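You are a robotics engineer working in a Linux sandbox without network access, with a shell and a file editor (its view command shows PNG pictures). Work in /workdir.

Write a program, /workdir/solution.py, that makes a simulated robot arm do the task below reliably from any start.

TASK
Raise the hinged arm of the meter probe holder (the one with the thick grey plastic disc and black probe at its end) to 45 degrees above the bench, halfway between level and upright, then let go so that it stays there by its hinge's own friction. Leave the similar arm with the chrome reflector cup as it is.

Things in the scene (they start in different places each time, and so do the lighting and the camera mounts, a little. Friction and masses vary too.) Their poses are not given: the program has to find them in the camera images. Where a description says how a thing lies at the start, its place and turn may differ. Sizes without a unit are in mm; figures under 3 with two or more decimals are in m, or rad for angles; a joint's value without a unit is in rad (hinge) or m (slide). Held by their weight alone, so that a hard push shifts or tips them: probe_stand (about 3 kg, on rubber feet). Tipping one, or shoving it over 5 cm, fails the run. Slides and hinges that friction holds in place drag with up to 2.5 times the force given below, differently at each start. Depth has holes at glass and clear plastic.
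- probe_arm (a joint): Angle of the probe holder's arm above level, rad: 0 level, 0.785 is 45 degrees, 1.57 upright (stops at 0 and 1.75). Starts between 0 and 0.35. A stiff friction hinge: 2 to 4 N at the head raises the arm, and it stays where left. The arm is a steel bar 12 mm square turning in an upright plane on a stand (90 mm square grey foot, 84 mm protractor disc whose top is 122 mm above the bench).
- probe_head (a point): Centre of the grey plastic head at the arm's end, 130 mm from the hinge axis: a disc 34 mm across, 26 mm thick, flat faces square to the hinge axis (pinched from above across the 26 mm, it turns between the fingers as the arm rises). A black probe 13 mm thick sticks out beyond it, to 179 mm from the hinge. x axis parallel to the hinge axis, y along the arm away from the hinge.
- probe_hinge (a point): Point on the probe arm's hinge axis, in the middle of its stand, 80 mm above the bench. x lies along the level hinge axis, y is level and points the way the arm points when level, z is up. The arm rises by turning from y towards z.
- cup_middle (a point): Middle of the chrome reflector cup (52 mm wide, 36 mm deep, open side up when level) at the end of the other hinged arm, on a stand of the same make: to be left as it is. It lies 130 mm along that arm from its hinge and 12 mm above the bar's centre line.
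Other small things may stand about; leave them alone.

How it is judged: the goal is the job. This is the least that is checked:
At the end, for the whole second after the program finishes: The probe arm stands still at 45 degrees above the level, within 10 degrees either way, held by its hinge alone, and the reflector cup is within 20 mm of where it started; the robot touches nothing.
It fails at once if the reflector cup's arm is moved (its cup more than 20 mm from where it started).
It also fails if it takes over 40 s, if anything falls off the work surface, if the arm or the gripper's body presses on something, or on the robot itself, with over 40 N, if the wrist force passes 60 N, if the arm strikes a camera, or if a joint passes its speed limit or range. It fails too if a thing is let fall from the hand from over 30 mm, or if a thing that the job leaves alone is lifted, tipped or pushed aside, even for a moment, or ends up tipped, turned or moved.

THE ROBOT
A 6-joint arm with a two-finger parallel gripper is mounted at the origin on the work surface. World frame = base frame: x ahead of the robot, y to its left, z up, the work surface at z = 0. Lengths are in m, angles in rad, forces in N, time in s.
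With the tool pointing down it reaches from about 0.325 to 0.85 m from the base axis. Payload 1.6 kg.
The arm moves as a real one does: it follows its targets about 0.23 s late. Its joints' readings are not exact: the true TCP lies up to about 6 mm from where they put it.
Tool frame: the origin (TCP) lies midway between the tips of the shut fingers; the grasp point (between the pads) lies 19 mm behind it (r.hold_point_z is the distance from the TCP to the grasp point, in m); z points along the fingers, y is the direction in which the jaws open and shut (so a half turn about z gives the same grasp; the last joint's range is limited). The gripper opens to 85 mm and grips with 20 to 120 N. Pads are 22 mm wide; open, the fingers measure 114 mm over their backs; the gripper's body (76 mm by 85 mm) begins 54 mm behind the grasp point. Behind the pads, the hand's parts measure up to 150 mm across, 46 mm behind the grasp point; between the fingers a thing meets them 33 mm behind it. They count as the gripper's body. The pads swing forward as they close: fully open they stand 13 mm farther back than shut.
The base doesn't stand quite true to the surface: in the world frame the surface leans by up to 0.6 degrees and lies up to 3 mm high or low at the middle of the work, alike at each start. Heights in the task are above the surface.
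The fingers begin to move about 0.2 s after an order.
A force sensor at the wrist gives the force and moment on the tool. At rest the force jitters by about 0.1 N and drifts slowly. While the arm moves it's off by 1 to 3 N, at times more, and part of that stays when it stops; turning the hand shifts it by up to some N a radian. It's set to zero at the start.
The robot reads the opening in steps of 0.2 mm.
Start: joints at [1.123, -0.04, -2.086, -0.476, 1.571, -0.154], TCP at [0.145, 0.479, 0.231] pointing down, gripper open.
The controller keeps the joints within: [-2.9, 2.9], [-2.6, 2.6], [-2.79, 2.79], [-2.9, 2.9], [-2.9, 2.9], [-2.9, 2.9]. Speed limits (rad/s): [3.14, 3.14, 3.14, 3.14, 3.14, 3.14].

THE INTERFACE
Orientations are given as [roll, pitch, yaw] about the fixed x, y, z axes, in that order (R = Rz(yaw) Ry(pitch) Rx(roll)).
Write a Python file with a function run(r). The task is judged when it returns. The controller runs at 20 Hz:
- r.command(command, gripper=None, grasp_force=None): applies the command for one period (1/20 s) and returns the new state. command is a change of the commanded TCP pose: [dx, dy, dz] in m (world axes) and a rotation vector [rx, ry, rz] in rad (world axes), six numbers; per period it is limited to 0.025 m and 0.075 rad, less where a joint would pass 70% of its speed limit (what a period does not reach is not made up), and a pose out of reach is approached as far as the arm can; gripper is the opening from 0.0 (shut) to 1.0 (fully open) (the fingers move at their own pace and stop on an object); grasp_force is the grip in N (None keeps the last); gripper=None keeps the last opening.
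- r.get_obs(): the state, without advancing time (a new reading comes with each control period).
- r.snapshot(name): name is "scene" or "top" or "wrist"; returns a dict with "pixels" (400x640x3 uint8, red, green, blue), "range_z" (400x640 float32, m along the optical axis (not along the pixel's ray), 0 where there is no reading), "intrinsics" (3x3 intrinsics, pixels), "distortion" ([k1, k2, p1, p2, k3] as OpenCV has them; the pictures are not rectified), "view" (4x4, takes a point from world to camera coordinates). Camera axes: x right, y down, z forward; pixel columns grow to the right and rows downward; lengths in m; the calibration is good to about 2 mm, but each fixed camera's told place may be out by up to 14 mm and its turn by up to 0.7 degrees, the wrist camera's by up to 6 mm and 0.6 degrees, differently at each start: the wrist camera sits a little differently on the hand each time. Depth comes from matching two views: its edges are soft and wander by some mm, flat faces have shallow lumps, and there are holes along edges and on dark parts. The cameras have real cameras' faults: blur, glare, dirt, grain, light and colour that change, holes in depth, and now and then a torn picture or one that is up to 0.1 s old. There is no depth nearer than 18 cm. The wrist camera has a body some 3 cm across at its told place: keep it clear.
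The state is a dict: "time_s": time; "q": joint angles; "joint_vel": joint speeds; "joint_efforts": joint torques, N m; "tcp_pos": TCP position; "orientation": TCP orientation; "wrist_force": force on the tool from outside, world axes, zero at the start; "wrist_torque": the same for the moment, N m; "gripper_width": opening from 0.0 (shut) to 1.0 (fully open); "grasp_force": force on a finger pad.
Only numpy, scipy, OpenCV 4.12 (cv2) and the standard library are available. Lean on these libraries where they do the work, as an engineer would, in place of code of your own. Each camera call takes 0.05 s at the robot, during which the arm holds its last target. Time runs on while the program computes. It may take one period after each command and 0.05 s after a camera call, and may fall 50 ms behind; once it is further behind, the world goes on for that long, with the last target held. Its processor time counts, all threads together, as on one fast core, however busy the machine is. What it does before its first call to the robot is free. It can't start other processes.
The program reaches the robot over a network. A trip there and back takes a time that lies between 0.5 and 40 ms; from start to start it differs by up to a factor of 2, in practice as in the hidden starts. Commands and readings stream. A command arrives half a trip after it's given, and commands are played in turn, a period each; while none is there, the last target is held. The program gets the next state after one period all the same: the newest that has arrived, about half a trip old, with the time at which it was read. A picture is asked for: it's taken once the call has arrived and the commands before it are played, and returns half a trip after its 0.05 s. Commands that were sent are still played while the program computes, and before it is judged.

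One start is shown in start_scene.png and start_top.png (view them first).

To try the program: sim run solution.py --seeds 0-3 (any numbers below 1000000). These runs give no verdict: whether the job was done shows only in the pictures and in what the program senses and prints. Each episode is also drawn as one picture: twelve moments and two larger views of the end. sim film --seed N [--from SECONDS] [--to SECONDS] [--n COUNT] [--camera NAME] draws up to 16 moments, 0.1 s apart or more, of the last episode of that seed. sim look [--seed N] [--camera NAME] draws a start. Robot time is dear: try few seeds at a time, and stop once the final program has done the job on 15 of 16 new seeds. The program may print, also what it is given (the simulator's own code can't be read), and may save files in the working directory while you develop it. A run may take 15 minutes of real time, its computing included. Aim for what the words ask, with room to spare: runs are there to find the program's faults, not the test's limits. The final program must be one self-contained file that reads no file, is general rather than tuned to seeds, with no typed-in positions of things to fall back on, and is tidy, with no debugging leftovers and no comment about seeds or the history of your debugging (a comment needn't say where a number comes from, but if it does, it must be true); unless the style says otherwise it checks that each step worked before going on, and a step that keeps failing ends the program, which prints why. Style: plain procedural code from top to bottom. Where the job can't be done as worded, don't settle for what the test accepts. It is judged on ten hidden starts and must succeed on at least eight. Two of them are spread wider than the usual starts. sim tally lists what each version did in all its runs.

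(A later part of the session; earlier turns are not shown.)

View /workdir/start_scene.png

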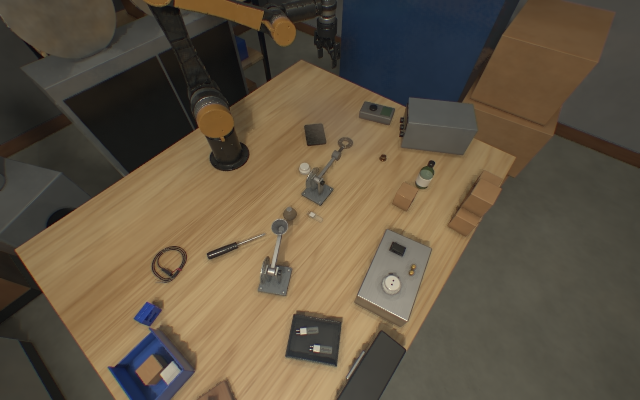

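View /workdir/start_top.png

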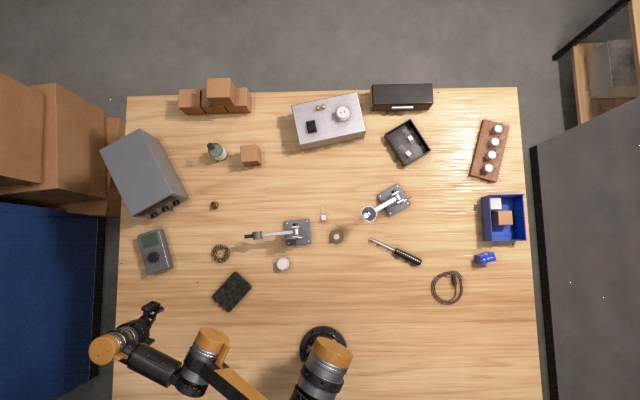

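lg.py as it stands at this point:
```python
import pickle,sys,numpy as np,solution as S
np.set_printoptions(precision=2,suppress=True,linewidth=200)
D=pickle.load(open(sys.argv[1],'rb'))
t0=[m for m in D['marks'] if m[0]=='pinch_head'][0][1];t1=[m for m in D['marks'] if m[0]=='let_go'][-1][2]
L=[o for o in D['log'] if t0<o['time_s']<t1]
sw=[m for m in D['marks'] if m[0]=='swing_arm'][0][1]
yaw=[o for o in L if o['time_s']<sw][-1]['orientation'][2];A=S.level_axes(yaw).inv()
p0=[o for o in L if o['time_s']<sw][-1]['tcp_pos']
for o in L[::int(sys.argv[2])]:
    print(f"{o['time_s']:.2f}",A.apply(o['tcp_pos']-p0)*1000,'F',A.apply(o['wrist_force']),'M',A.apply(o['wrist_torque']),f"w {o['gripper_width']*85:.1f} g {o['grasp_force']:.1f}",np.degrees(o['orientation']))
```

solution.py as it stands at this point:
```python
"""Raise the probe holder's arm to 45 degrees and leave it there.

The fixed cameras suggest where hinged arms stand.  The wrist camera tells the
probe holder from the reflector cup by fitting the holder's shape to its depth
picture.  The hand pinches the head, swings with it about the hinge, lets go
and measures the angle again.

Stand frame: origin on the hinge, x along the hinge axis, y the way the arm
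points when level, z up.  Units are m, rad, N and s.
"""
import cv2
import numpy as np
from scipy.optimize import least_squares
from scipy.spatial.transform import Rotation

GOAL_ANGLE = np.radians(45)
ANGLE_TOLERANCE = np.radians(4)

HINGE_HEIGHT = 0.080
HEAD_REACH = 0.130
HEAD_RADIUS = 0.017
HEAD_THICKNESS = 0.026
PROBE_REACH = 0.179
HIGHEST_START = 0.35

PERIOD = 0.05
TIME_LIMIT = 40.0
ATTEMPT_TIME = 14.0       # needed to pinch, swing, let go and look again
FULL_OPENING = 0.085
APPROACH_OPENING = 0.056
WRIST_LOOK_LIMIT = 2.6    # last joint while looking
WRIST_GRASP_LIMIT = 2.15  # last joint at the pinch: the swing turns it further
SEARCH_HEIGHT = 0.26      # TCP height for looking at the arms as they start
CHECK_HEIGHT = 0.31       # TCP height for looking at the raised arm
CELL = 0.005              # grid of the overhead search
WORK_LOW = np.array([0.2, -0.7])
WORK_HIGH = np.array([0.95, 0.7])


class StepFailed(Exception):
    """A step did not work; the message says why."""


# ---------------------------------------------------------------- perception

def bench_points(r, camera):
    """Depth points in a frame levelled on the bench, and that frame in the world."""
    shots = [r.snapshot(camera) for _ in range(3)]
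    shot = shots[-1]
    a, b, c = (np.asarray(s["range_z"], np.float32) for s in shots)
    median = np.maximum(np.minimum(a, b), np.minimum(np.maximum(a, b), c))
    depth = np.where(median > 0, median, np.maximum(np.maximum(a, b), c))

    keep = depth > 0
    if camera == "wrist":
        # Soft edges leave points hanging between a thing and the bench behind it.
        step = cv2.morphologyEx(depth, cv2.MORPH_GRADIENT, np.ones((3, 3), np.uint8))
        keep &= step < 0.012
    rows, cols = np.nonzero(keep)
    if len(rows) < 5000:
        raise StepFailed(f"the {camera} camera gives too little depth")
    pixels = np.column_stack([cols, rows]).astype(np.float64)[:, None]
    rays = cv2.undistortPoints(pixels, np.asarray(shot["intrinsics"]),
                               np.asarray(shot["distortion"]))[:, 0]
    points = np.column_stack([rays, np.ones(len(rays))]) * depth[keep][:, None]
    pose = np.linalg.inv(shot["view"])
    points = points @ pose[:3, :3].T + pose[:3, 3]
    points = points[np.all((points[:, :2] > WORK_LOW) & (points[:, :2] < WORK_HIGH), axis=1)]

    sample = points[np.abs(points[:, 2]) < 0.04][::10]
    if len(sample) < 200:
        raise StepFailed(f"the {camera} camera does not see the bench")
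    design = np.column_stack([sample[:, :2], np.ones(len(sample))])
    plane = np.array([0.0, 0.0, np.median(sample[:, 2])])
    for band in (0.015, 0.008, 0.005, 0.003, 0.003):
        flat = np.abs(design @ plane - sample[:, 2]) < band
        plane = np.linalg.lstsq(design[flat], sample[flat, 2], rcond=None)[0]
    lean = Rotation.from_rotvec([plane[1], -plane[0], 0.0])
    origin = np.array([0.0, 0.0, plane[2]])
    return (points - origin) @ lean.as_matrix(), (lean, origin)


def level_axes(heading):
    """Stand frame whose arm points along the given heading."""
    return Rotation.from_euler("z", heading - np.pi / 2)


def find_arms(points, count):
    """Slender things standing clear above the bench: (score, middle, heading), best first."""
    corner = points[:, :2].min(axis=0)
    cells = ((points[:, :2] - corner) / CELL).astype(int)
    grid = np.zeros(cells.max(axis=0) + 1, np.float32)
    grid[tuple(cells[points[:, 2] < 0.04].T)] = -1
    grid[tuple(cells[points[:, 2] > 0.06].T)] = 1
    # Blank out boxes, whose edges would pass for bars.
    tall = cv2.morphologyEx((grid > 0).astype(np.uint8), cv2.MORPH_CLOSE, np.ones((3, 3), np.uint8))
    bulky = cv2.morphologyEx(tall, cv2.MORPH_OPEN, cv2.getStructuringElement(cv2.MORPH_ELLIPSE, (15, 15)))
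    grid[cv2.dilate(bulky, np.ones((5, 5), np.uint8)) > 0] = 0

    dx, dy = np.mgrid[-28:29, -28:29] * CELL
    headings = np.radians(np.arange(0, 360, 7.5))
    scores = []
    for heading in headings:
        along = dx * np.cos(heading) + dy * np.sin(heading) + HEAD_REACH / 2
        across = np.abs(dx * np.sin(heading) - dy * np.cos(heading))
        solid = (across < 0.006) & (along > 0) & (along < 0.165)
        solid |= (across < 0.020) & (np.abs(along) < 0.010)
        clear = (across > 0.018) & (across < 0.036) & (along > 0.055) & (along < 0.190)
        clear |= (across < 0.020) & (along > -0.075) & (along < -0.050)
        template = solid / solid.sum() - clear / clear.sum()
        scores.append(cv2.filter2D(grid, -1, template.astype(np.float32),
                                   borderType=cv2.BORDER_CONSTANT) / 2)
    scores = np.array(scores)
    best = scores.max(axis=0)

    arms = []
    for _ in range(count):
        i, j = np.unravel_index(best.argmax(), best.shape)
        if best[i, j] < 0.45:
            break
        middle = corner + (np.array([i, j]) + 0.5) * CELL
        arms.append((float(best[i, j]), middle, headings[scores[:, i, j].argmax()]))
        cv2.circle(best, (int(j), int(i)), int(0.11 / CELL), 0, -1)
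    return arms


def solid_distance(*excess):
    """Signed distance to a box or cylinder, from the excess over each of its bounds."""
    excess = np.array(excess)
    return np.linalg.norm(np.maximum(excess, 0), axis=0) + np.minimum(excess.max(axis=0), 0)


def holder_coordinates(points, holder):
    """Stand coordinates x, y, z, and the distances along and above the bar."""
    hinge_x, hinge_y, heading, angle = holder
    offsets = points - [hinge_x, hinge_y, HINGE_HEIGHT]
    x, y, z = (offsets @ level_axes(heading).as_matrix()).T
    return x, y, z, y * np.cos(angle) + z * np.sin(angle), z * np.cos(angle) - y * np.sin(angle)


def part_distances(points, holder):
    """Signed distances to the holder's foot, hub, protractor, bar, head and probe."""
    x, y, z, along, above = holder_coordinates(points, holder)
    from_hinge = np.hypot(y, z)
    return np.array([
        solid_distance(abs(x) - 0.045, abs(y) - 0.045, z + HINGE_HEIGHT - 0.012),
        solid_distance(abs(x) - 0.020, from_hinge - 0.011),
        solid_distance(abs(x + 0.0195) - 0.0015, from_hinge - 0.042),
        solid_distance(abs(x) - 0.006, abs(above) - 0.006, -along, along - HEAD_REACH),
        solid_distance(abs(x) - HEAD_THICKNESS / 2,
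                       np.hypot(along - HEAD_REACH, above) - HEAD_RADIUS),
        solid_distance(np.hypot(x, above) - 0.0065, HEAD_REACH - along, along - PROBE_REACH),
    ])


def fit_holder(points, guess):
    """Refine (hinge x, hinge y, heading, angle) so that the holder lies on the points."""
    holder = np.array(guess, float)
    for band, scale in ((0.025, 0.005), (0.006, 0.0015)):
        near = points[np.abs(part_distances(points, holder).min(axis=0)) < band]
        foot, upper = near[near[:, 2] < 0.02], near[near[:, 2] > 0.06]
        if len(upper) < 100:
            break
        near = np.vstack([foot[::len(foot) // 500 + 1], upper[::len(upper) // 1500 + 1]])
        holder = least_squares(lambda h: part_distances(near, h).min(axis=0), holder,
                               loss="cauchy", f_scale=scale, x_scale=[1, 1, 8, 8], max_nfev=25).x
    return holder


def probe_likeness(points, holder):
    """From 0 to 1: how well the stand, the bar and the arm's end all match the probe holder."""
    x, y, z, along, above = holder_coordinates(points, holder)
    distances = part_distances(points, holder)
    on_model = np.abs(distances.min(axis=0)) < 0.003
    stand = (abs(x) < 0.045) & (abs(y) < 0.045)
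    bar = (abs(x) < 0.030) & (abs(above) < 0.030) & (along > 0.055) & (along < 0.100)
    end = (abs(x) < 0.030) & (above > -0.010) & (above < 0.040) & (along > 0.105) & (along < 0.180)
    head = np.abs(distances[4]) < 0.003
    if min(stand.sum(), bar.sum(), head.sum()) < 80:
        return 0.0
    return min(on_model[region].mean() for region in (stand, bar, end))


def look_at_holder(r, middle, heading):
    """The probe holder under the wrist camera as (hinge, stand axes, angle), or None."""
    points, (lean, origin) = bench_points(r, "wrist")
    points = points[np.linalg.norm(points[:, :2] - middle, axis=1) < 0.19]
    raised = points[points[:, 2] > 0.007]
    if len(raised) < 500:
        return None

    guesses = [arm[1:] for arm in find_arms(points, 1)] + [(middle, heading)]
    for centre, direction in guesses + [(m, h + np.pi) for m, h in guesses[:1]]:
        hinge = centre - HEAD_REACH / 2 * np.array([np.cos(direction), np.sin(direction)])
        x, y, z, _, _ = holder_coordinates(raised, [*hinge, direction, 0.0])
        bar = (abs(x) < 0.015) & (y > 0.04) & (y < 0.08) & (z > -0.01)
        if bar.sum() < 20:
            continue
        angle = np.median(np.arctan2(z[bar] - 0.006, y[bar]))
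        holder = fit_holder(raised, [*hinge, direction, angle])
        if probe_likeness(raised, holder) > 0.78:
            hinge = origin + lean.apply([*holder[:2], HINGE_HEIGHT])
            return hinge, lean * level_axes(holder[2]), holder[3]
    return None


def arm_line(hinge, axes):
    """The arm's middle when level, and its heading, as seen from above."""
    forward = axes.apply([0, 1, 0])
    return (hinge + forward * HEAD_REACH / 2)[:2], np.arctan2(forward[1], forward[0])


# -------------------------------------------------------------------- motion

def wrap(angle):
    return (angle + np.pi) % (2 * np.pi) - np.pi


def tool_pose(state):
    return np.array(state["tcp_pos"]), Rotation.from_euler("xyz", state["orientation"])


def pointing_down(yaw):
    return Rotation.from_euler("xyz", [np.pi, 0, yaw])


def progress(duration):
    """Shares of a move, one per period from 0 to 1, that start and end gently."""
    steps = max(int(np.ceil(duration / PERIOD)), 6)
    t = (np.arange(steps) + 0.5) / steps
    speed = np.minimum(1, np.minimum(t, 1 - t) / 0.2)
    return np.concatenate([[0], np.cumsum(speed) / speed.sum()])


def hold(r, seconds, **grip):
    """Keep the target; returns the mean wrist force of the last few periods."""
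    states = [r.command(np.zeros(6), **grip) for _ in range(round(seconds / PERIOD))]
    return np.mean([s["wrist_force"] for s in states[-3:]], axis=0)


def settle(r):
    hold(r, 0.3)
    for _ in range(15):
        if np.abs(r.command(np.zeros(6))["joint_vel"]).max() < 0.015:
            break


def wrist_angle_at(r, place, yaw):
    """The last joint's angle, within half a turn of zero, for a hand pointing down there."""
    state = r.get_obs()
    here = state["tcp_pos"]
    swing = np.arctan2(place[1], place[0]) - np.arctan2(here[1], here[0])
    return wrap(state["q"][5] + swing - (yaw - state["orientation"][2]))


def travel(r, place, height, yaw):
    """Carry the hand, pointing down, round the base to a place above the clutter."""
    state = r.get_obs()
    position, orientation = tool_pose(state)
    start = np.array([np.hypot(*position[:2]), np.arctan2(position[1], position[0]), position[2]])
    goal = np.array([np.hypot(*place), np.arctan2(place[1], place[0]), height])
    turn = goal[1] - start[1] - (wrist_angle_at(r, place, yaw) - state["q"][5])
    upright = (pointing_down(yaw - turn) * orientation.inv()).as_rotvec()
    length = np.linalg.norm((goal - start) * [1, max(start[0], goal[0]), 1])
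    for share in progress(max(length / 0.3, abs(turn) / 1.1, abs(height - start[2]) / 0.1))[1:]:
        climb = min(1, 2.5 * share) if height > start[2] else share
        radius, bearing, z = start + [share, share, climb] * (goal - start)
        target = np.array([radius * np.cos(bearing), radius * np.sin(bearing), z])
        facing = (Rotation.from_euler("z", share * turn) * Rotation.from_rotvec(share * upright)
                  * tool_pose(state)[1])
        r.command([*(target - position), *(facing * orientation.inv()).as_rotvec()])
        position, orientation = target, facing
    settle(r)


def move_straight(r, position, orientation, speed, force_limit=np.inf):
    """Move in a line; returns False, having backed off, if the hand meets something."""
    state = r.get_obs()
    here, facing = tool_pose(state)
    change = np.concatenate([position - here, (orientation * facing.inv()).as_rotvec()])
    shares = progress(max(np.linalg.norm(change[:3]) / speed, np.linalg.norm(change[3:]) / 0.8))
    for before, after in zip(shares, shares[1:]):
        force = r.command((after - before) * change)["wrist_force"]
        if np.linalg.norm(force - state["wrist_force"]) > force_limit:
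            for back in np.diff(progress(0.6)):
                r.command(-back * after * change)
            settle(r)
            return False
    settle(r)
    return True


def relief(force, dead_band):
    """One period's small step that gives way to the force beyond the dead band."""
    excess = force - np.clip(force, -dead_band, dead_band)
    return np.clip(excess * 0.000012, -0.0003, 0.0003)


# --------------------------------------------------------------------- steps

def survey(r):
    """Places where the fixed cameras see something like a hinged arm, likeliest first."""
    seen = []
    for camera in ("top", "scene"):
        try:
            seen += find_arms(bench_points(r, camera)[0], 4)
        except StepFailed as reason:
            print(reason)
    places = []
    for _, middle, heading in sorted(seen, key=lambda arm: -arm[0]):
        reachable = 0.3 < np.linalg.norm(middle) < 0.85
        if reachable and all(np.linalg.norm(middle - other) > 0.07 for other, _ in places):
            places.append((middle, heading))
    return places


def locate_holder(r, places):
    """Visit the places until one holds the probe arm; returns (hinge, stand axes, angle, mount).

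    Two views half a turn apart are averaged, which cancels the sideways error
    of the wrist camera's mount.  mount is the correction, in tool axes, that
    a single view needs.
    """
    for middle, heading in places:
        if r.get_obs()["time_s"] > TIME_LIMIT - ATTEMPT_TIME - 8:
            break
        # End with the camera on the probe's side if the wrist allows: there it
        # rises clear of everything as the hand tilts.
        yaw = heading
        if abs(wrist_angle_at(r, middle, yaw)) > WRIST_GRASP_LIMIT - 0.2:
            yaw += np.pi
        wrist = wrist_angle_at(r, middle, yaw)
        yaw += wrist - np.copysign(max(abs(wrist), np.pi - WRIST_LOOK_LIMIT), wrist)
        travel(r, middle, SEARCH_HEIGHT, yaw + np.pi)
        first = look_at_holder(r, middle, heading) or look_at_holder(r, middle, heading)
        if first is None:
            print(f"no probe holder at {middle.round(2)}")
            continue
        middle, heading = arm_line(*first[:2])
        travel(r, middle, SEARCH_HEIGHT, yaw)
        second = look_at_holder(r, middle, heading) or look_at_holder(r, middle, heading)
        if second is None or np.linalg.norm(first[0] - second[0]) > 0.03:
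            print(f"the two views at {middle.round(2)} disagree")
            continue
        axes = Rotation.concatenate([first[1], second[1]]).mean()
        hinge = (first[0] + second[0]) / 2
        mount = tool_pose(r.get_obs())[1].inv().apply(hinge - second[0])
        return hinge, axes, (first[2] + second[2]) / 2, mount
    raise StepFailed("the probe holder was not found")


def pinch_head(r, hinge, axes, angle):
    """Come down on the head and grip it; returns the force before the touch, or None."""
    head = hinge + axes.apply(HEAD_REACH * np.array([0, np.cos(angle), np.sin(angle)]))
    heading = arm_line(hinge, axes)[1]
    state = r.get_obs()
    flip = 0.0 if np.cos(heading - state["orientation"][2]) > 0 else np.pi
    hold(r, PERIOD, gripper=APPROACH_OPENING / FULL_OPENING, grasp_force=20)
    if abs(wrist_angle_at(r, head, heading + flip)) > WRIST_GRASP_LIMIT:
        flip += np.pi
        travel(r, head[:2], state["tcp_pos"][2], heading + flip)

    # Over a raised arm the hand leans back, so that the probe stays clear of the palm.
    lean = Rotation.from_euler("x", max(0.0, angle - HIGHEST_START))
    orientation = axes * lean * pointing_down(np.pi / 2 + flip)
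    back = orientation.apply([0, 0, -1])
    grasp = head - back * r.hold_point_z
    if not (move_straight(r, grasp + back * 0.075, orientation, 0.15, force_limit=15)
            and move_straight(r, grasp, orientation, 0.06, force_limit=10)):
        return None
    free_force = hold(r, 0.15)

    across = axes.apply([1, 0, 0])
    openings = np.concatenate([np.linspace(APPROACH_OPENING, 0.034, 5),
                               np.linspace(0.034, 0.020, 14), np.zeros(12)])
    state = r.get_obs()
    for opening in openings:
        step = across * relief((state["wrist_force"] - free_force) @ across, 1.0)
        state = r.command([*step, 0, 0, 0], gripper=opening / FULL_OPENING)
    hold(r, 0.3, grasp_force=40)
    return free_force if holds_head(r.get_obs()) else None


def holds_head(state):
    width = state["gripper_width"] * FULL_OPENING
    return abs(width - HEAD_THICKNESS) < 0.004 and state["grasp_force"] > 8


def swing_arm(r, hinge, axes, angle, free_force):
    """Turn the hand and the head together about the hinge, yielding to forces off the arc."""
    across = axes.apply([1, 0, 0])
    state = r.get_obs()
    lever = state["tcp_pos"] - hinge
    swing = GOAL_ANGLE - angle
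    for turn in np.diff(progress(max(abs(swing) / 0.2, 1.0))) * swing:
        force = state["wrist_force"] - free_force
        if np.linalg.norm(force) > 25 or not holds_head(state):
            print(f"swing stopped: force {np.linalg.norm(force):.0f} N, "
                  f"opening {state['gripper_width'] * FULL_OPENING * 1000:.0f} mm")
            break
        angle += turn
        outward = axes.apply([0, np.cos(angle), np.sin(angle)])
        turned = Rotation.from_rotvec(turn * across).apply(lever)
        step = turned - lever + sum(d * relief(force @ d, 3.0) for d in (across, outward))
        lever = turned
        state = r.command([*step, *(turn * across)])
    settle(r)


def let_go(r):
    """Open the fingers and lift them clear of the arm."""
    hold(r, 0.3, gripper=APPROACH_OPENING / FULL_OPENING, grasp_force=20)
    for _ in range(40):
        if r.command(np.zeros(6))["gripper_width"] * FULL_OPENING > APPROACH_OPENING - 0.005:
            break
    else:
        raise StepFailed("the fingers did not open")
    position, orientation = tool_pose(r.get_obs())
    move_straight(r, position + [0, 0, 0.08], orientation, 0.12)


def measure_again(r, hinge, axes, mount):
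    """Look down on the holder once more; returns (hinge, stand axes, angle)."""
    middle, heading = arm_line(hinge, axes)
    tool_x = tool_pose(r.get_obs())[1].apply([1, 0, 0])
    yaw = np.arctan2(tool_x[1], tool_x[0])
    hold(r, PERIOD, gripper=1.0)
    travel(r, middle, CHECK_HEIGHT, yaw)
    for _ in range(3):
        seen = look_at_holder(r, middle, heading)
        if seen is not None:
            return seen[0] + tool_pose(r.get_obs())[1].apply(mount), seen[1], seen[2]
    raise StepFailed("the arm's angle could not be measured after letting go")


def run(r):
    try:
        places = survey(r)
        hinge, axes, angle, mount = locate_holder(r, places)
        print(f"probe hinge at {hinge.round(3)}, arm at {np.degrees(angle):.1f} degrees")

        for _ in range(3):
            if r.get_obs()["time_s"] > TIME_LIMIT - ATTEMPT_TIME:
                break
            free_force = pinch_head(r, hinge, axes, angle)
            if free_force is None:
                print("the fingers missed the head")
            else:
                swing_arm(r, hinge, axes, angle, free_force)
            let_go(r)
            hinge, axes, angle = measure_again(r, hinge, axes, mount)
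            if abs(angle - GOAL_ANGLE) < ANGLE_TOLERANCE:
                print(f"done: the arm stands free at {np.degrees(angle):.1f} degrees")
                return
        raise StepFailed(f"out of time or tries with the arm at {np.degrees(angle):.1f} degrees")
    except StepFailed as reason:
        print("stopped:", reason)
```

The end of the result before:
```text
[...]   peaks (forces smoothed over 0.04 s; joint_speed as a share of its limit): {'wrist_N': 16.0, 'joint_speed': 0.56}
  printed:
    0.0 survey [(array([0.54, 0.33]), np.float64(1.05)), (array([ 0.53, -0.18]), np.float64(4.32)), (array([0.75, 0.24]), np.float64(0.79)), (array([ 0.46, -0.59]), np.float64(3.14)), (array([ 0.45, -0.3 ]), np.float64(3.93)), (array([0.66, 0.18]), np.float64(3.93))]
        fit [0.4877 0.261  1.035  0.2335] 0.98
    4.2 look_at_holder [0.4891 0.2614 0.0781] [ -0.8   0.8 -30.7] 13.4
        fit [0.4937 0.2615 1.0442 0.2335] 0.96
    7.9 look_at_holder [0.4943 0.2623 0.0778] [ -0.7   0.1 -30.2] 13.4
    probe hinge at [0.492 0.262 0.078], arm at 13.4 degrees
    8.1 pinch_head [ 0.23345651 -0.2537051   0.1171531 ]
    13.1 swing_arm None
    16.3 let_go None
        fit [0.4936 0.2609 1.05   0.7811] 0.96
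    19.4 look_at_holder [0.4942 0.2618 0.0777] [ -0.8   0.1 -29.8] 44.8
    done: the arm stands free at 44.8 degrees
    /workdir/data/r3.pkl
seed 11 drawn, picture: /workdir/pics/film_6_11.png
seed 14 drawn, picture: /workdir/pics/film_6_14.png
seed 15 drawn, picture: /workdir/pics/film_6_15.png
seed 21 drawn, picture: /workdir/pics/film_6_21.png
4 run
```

```bash
cd /workdir; python3 lg.py data/r3.pkl 3 | sed -n '20,70p'; sim film --seed 15 --from 9 --to 17 --n 8 --camera scene;  sim film --seed 11 --from 11 --to 19 --n 8 --camera scene
```

View /workdir/pics/film_6_15.png

View /workdir/pics/film_6_11.png

```text
11.04 [ 0.94 -0.24  1.28] F [ 0.14 -0.19  0.12] M [0.01 0.01 0.01] w 56.0 g 0.0 [-179.62    0.82   59.53]
11.19 [ 0.98 -0.2   0.55] F [ 0.31 -0.13  0.04] M [ 0.   -0.    0.01] w 56.0 g 0.0 [-179.63    0.8    59.53]
11.34 [ 0.94 -0.2   0.34] F [0.24 0.04 0.11] M [0.   0.02 0.02] w 56.0 g 0.0 [-179.63    0.81   59.53]
11.49 [ 0.94 -0.22  0.25] F [ 0.25 -0.06  0.2 ] M [-0.    0.01  0.01] w 56.0 g 0.0 [-179.62    0.81   59.53]
11.64 [ 0.92 -0.24  0.2 ] F [0.28 0.07 0.17] M [0.01 0.01 0.01] w 47.1 g 0.0 [-179.62    0.81   59.53]
11.79 [ 0.97 -0.24  0.22] F [ 0.34 -0.03  0.23] M [-0.    0.01  0.  ] w 34.1 g 0.0 [-179.62    0.81   59.53]
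11.94 [ 0.94 -0.23  0.22] F [ 0.28 -0.03  0.29] M [0.01 0.01 0.01] w 30.9 g 0.0 [-179.62    0.81   59.53]
12.09 [ 0.62 -0.12  0.17] F [-2.97 -0.99  2.3 ] M [-0.21  0.54 -0.01] w 27.6 g 1.3 [-179.56    0.78   59.42]
12.24 [ 0.19 -0.01  0.07] F [-6.94 -0.79  3.88] M [-0.26  1.24 -0.23] w 25.6 g 21.4 [-179.5     0.76   59.35]
12.39 [ 0.19 -0.    0.08] F [-6.71 -0.72  3.79] M [-0.24  1.24 -0.22] w 25.6 g 21.4 [-179.51    0.76   59.35]
12.54 [ 0.12 -0.03  0.02] F [-5.88 -0.47  4.08] M [-0.21  1.06 -0.19] w 25.6 g 21.3 [-179.51    0.77   59.34]
12.69 [ 0.09 -0.03 -0.02] F [-5.39 -0.4   4.2 ] M [-0.21  0.95 -0.16] w 25.6 g 21.2 [-179.51    0.76   59.33]
12.84 [ 0.05 -0.01  0.  ] F [-4.75 -0.41  4.33] M [-0.19  0.86 -0.14] w 25.6 g 21.1 [-179.52    0.75   59.32]
12.99 [0.03 0.01 0.02] F [-4.4  -0.24  4.98] M [-0.24  0.77 -0.16] w 25.4 g 47.2 [-179.53    0.75   59.32]
13.14 [-0.01 -0.01 -0.01] F [-4.19  0.75  5.15] M [-0.09  0.83 -0.22] w 25.4 g 47.3 [-179.56    0.77   59.35]
13.29 [-0.02 -0.01 -0.01] F [-3.97  0.72  5.29] M [-0.09  0.81 -0.22] w 25.4 g 47.4 [-179.57    0.76   59.36]
13.44 [-0.05  0.01 -0.04] F [-3.94  1.85  6.21] M [-0.12  0.92 -0.25] w 25.4 g 47.5 [-179.63    0.66   59.38]
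13.59 [-0.32 -0.19  0.65] F [1.26 5.45 2.1 ] M [ 0.31  0.02 -0.27] w 25.4 g 46.9 [-179.66    0.16   59.45]
13.74 [-0.3  -0.45  3.1 ] F [0.81 5.08 1.33] M [ 0.33  0.03 -0.27] w 25.4 g 46.9 [-179.64   -0.95   59.44]
13.89 [-0.27 -0.86  6.64] F [0.84 5.59 1.12] M [ 0.28  0.07 -0.27] w 25.4 g 46.9 [-179.63   -2.58   59.42]
14.04 [-0.26 -1.49 10.9 ] F [0.93 5.76 0.42] M [ 0.23  0.11 -0.25] w 25.4 g 46.8 [-179.61   -4.54   59.4 ]
14.19 [-0.22 -2.36 15.31] F [2.03 5.43 1.33] M [ 0.16  0.14 -0.24] w 25.4 g 46.8 [-179.59   -6.6    59.38]
14.34 [-0.2  -3.36 19.8 ] F [0.51 4.76 0.93] M [ 0.11  0.16 -0.24] w 25.4 g 46.8 [-179.57   -8.69   59.35]
14.49 [-0.16 -4.56 24.26] F [0.38 5.2  1.2 ] M [ 0.07  0.17 -0.23] w 25.4 g 46.7 [-179.56  -10.79   59.33]
14.64 [-0.14 -5.91 28.67] F [0.47 4.49 0.56] M [ 0.03  0.18 -0.22] w 25.4 g 46.7 [-179.54  -12.9    59.3 ]
14.79 [-0.12 -7.41 33.07] F [0.25 4.26 0.71] M [-0.01  0.2  -0.2 ] w 25.4 g 46.6 [-179.52  -15.01   59.28]
14.94 [-0.07 -9.1  37.4 ] F [-0.25  4.96  0.93] M [-0.02  0.2  -0.19] w 25.4 g 46.6 [-179.5   -17.12   59.25]
15.09 [ -0.04 -10.94  41.66] F [0.05 4.57 0.83] M [-0.05  0.22 -0.18] w 25.4 g 46.6 [-179.48  -19.22   59.23]
15.24 [ -0.   -12.95  45.83] F [0.28 4.47 0.51] M [-0.09  0.22 -0.16] w 25.4 g 46.5 [-179.45  -21.33   59.19]
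15.39 [  0.02 -15.1   49.97] F [0.87 3.45 0.28] M [-0.12  0.23 -0.15] w 25.4 g 46.5 [-179.43  -23.44   59.17]
15.54 [  0.08 -17.59  54.28] F [ 1.27  4.5  -2.62] M [-0.2   0.26 -0.14] w 25.4 g 46.2 [-179.42  -25.53   59.13]
15.69 [  0.09 -20.14  58.19] F [ 1.72  4.67 -4.91] M [-0.16  0.28 -0.13] w 25.4 g 45.8 [-179.43  -27.42   59.1 ]
15.84 [  0.16 -21.99  61.02] F [ 0.07  3.39 -6.24] M [-0.49  0.56 -0.09] w 25.4 g 45.7 [-179.45  -28.93   59.12]
15.99 [  0.23 -23.18  62.83] F [-1.1   1.42 -8.96] M [-0.88  0.65 -0.09] w 25.4 g 45.7 [-179.44  -29.93   59.13]
16.14 [  0.29 -23.75  63.69] F [ -0.86  -0.02 -10.27] M [-1.3   0.72 -0.08] w 25.4 g 45.7 [-179.42  -30.4    59.13]
16.29 [  0.34 -23.9   64.  ] F [ -1.34  -1.54 -12.3 ] M [-1.7   0.78 -0.07] w 25.4 g 45.7 [-179.42  -30.55   59.14]
16.44 [  0.37 -23.94  64.14] F [ -2.07  -3.02 -13.9 ] M [-2.06  0.88 -0.03] w 25.4 g 45.6 [-179.42  -30.6    59.14]
16.59 [  1.28 -22.32  67.78] F [0.7  1.12 1.23] M [-0.37  0.02  0.  ] w 36.1 g 0.0 [-179.83  -31.14   59.48]
16.74 [  1.26 -22.33  67.75] F [0.42 0.92 1.14] M [-0.39  0.03 -0.  ] w 55.6 g 0.0 [-179.83  -31.14   59.47]
16.89 [  1.05 -22.56  67.04] F [0.48 0.78 0.65] M [-0.41  0.02 -0.01] w 56.0 g 0.0 [-179.71  -31.01   59.41]
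17.04 [  0.89 -23.3   72.  ] F [1.14 1.5  1.48] M [-0.41  0.02 -0.01] w 56.0 g 0.0 [-179.53  -30.84   59.27]
17.19 [  1.68 -23.6   88.23] F [2.1  1.71 1.37] M [-0.4   0.02 -0.01] w 56.0 g 0.0 [-179.53  -30.85   59.19]
17.34 [  1.77 -23.45 108.37] F [0.74 1.17 0.06] M [-0.4   0.01 -0.  ] w 56.0 g 0.0 [-179.55  -30.87   59.2 ]
17.49 [  1.84 -23.32 128.92] F [2.09 2.13 0.9 ] M [-0.38  0.02  0.01] w 56.0 g 0.0 [-179.6   -30.92   59.23]
17.64 [  1.09 -23.13 141.15] F [0.53 1.1  1.59] M [-0.38  0.02 -0.  ] w 56.0 g 0.0 [-179.59  -30.92   59.27]
17.79 [  0.39 -23.13 144.28] F [0.44 0.8  1.09] M [-0.39  0.02 -0.  ] w 56.0 g 0.0 [-179.52  -30.83   59.27]
picture: /workdir/pics/part_0_15.png
picture: /workdir/pics/part_1_11.png
```

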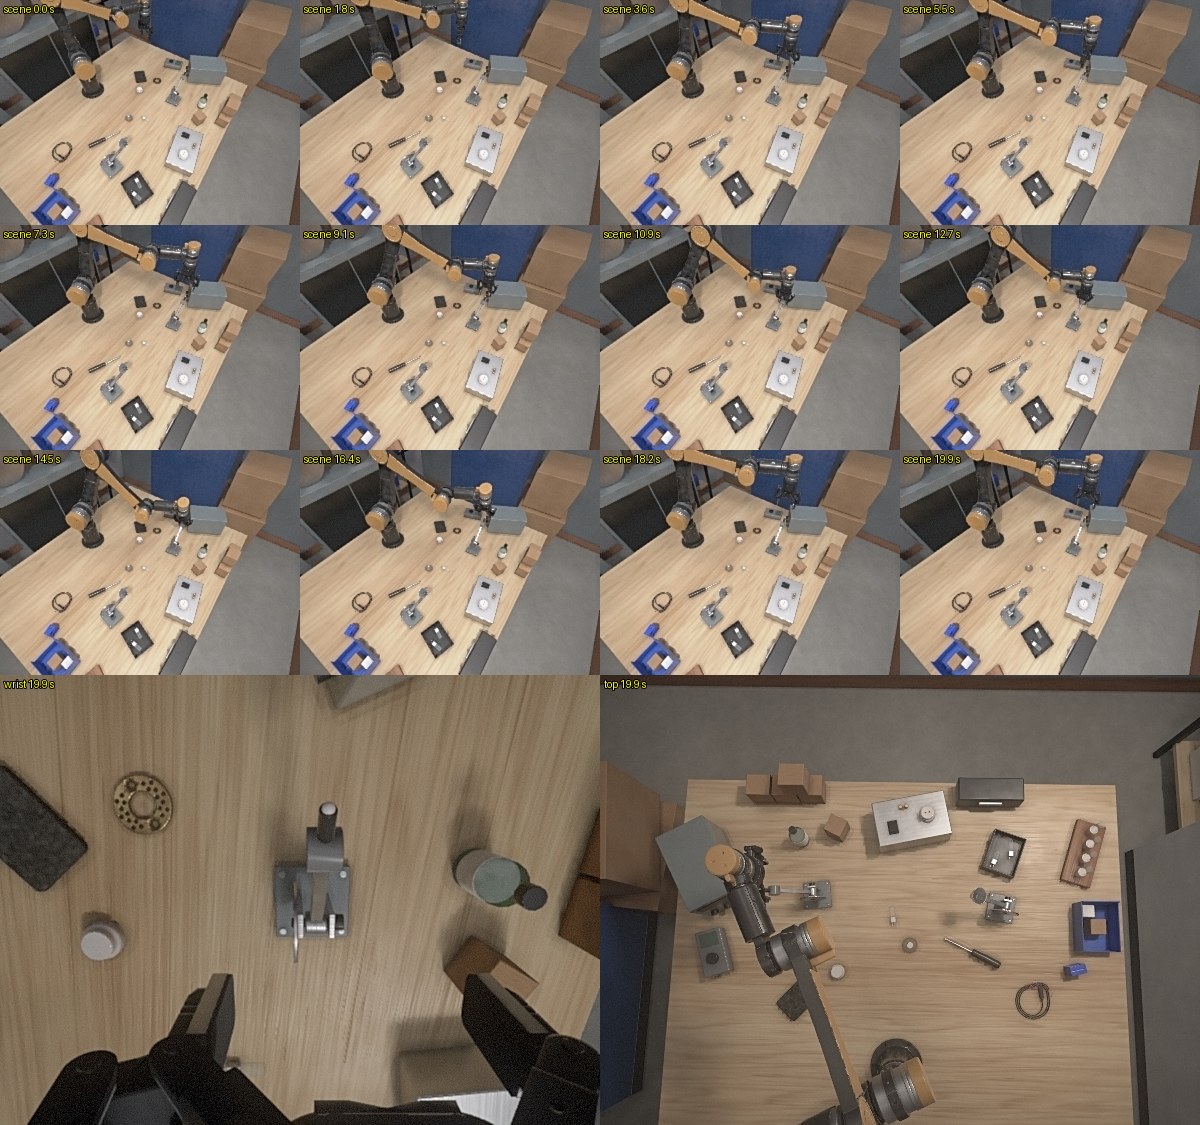

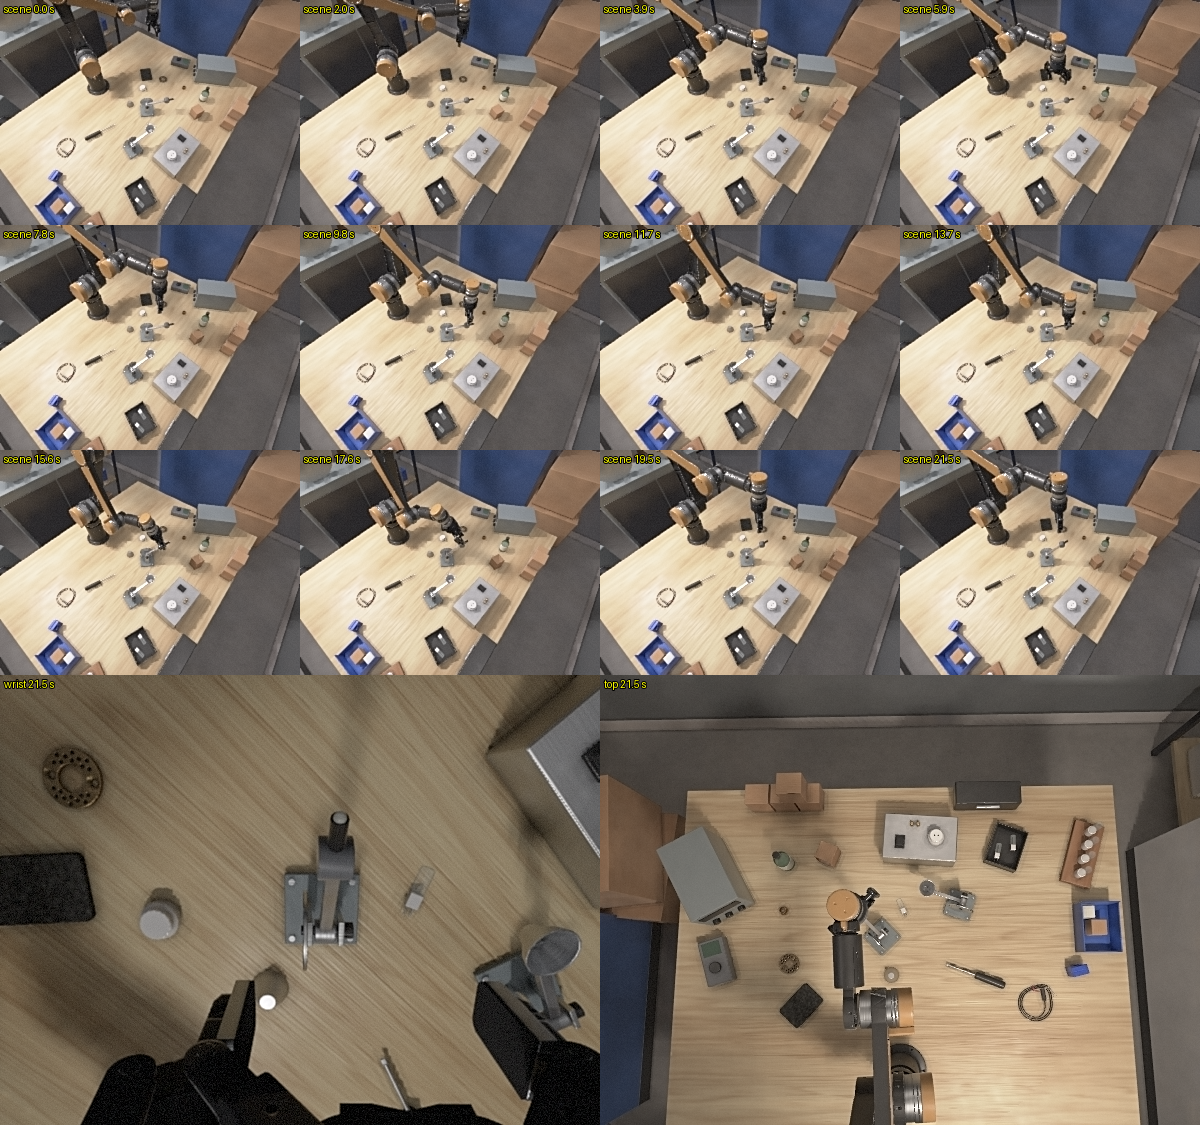

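```bash
cd /workdir; python3 - <<'E'
s=open('solution.py').read()
def rep(a,b):
    global s
    assert s.count(a)==1,a
    s=s.replace(a,b)
rep("excess * 0.000012","excess * 0.00002")
rep("SEARCH_HEIGHT = 0.26 ","SEARCH_HEIGHT = 0.27 ")
rep("min(1, 2.5 * share)","min(1, 3 * share)")
rep("    for share in progress(max(length / 0.3, abs(turn) / 1.1, abs(height - start[2]) / 0.1))[1:]:",
"""    duration = max(length / 0.3, abs(turn) / 1.1, np.linalg.norm(upright) / 0.7,
                   abs(height - start[2]) / 0.06)
    for share in progress(duration)[1:]:""")
rep("""    for turn in np.diff(progress(max(abs(swing) / 0.2, 1.0))) * swing:
""","""    turns = np.diff(progress(max(abs(swing) / 0.2, 1.0))) * swing
    # The robot lags its targets, so go on yielding for a while after the last turn.
    for turn in np.concatenate([turns, np.zeros(14)]):
""")
rep("""        state = r.command([*step, *(turn * across)])
    settle(r)
""","""        state = r.command([*step, *(turn * across)])
""")
open('solution.py','w').write(s)
E
cat solution.py > devA.py; cat >> devA.py <<'E'
_sv=survey
def survey(r):
    p=_sv(r);return [p[1],p[0]]+p[2:]
E
cat tail.py >> devA.py
cat solution.py > devB.py; cat >> devB.py <<'E'
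_sw=swing_arm;_n=[0]
def swing_arm(r,h,a,ang,f):
    _n[0]+=1
    return _sw(r,h,a,ang-(.2 if _n[0]==1 else 0),f)
E
cat tail.py >> devB.py
sim run devA.py --seeds 9,19; sim run devB.py --seeds 3
```

```text
seed 9: ran (24.06 s, 0.92 s of it while the program computed)
  peaks (forces smoothed over 0.04 s; joint_speed as a share of its limit): {'wrist_N': 8.48, 'joint_speed': 0.43}
  printed:
    0.0 survey [(array([0.52, 0.21]), np.float64(5.11)), (array([ 0.43, -0.25]), np.float64(1.83)), (array([0.69, 0.21]), np.float64(4.19)), (array([ 0.45, -0.58]), np.float64(3.14)), (array([0.68, 0.3 ]), np.float64(1.7))]
        fit [0.4526 0.2402 5.418  0.1511] 0.1
        fit [0.53   0.1583 8.4883 0.4414] 0.55
    2.9 look_at_holder None
        fit [0.4396 0.2546 5.4408 0.2004] 0.08
        fit [0.5297 0.1582 8.4883 0.4392] 0.55
    3.2 look_at_holder None
    no probe holder at [0.52 0.21]
        fit [ 0.4263 -0.3096  1.7956  0.1499] 0.95
    5.8 look_at_holder [ 0.4272 -0.3103  0.0782] [ 0.7  0.6 12.9] 8.6
        fit [ 0.4204 -0.3138  1.7896  0.1498] 0.98
    9.4 look_at_holder [ 0.4215 -0.3136  0.0787] [ 0.   0.8 12.5] 8.6
    probe hinge at [ 0.424 -0.312  0.078], arm at 8.6 degrees
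    9.7 pinch_head [-6.32447948 -0.25603923  0.04791781]
    14.8 swing_arm None
    18.7 let_go None
        fit [ 0.4197 -0.3141  1.7987  0.7743] 0.97
    22.1 look_at_holder [ 0.4208 -0.3139  0.0787] [ 0.   0.8 13.1] 44.4
    done: the arm stands free at 44.4 degrees
    /workdir/data/r6.pkl
seed 19: ran (24.54 s, 0.93 s of it while the program computed)
  peaks (forces smoothed over 0.04 s; joint_speed as a share of its limit): {'wrist_N': 9.09, 'joint_speed': 0.43}
  printed:
    0.0 survey [(array([0.55, 0.31]), np.float64(1.44)), (array([ 0.55, -0.3 ]), np.float64(0.79)), (array([ 0.45, -0.58]), np.float64(3.01)), (array([0.69, 0.35]), np.float64(1.83)), (array([ 0.45, -0.34]), np.float64(3.27))]
        fit [0.521  0.228  1.4593 0.7008] 0.57
        fit [0.5237 0.2276 1.4786 0.7002] 0.56
        fit [0.5206 0.2452 4.5637 2.3027] 0.21
    3.8 look_at_holder None
        fit [0.5212 0.2279 1.4572 0.7001] 0.57
        fit [0.5239 0.2276 1.4768 0.7009] 0.57
        fit [0.5188 0.1957 4.5764 2.6563] 0.45
    4.2 look_at_holder None
    no probe holder at [0.55 0.31]
        fit [ 0.5165 -0.3469  0.7344  0.3156] 0.97
    7.2 look_at_holder [ 0.5178 -0.3468  0.0784] [ -0.8   0.7 -47.9] 18.1
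        fit [ 0.5132 -0.3436  0.7411  0.3147] 0.95
    10.8 look_at_holder [ 0.5139 -0.3441  0.0777] [ -0.1   0.6 -47.5] 18.0
    probe hinge at [ 0.516 -0.345  0.078], arm at 18.1 degrees
    11.1 pinch_head [ 0.43641075 -0.1800378  -0.15536628]
    16.0 swing_arm None
    19.1 let_go None
        fit [ 0.5126 -0.3442  0.7441  0.7733] 0.96
    22.6 look_at_holder [ 0.5133 -0.3447  0.0778] [ -0.2   0.6 -47.4] 44.3
    done: the arm stands free at 44.3 degrees
    /workdir/data/r7.pkl
seed 9 drawn, picture: /workdir/pics/film_8_9.png
seed 19 drawn, picture: /workdir/pics/film_8_19.png
2 run
seed 3: ran (35.01 s, 0.59 s of it while the program computed)
  peaks (forces smoothed over 0.04 s; joint_speed as a share of its limit): {'wrist_N': 13.49, 'joint_speed': 0.43}
  printed:
    0.0 survey [(array([ 0.52, -0.31]), np.float64(1.31)), (array([0.53, 0.14]), np.float64(1.31)), (array([ 0.46, -0.58]), np.float64(3.14)), (array([0.68, 0.31]), np.float64(1.83))]
        fit [ 0.4907 -0.3577  1.2845  0.0415] 0.95
    4.6 look_at_holder [ 0.4921 -0.3578  0.0776] [ -0.3   1.  -16.4] 2.4
        fit [ 0.4918 -0.3559  1.2849  0.0417] 0.97
    8.3 look_at_holder [ 0.4925 -0.3563  0.077 ] [  0.2   0.6 -16.4] 2.4
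    probe hinge at [ 0.492 -0.357  0.077], arm at 2.4 degrees
    8.6 pinch_head [-2.36969151 -2.46646947 -0.3564842 ]
    13.7 swing_arm None
    19.2 let_go None
        fit [ 0.4913 -0.356   1.2929  0.9777] 0.97
    22.6 look_at_holder [ 0.492  -0.3564  0.0768] [  0.1   0.6 -15.9] 56.0
    22.9 pinch_head [-2.06223807 -2.10922992 -1.4375868 ]
    27.9 swing_arm None
    29.6 let_go None
        fit [ 0.4912 -0.3562  1.2921  0.7874] 0.97
    33.0 look_at_holder [ 0.4919 -0.3566  0.0768] [  0.2   0.6 -16. ] 45.1
    done: the arm stands free at 45.1 degrees
    /workdir/data/r8.pkl
seed 3 drawn, picture: /workdir/pics/film_9_3.png
1 run
```

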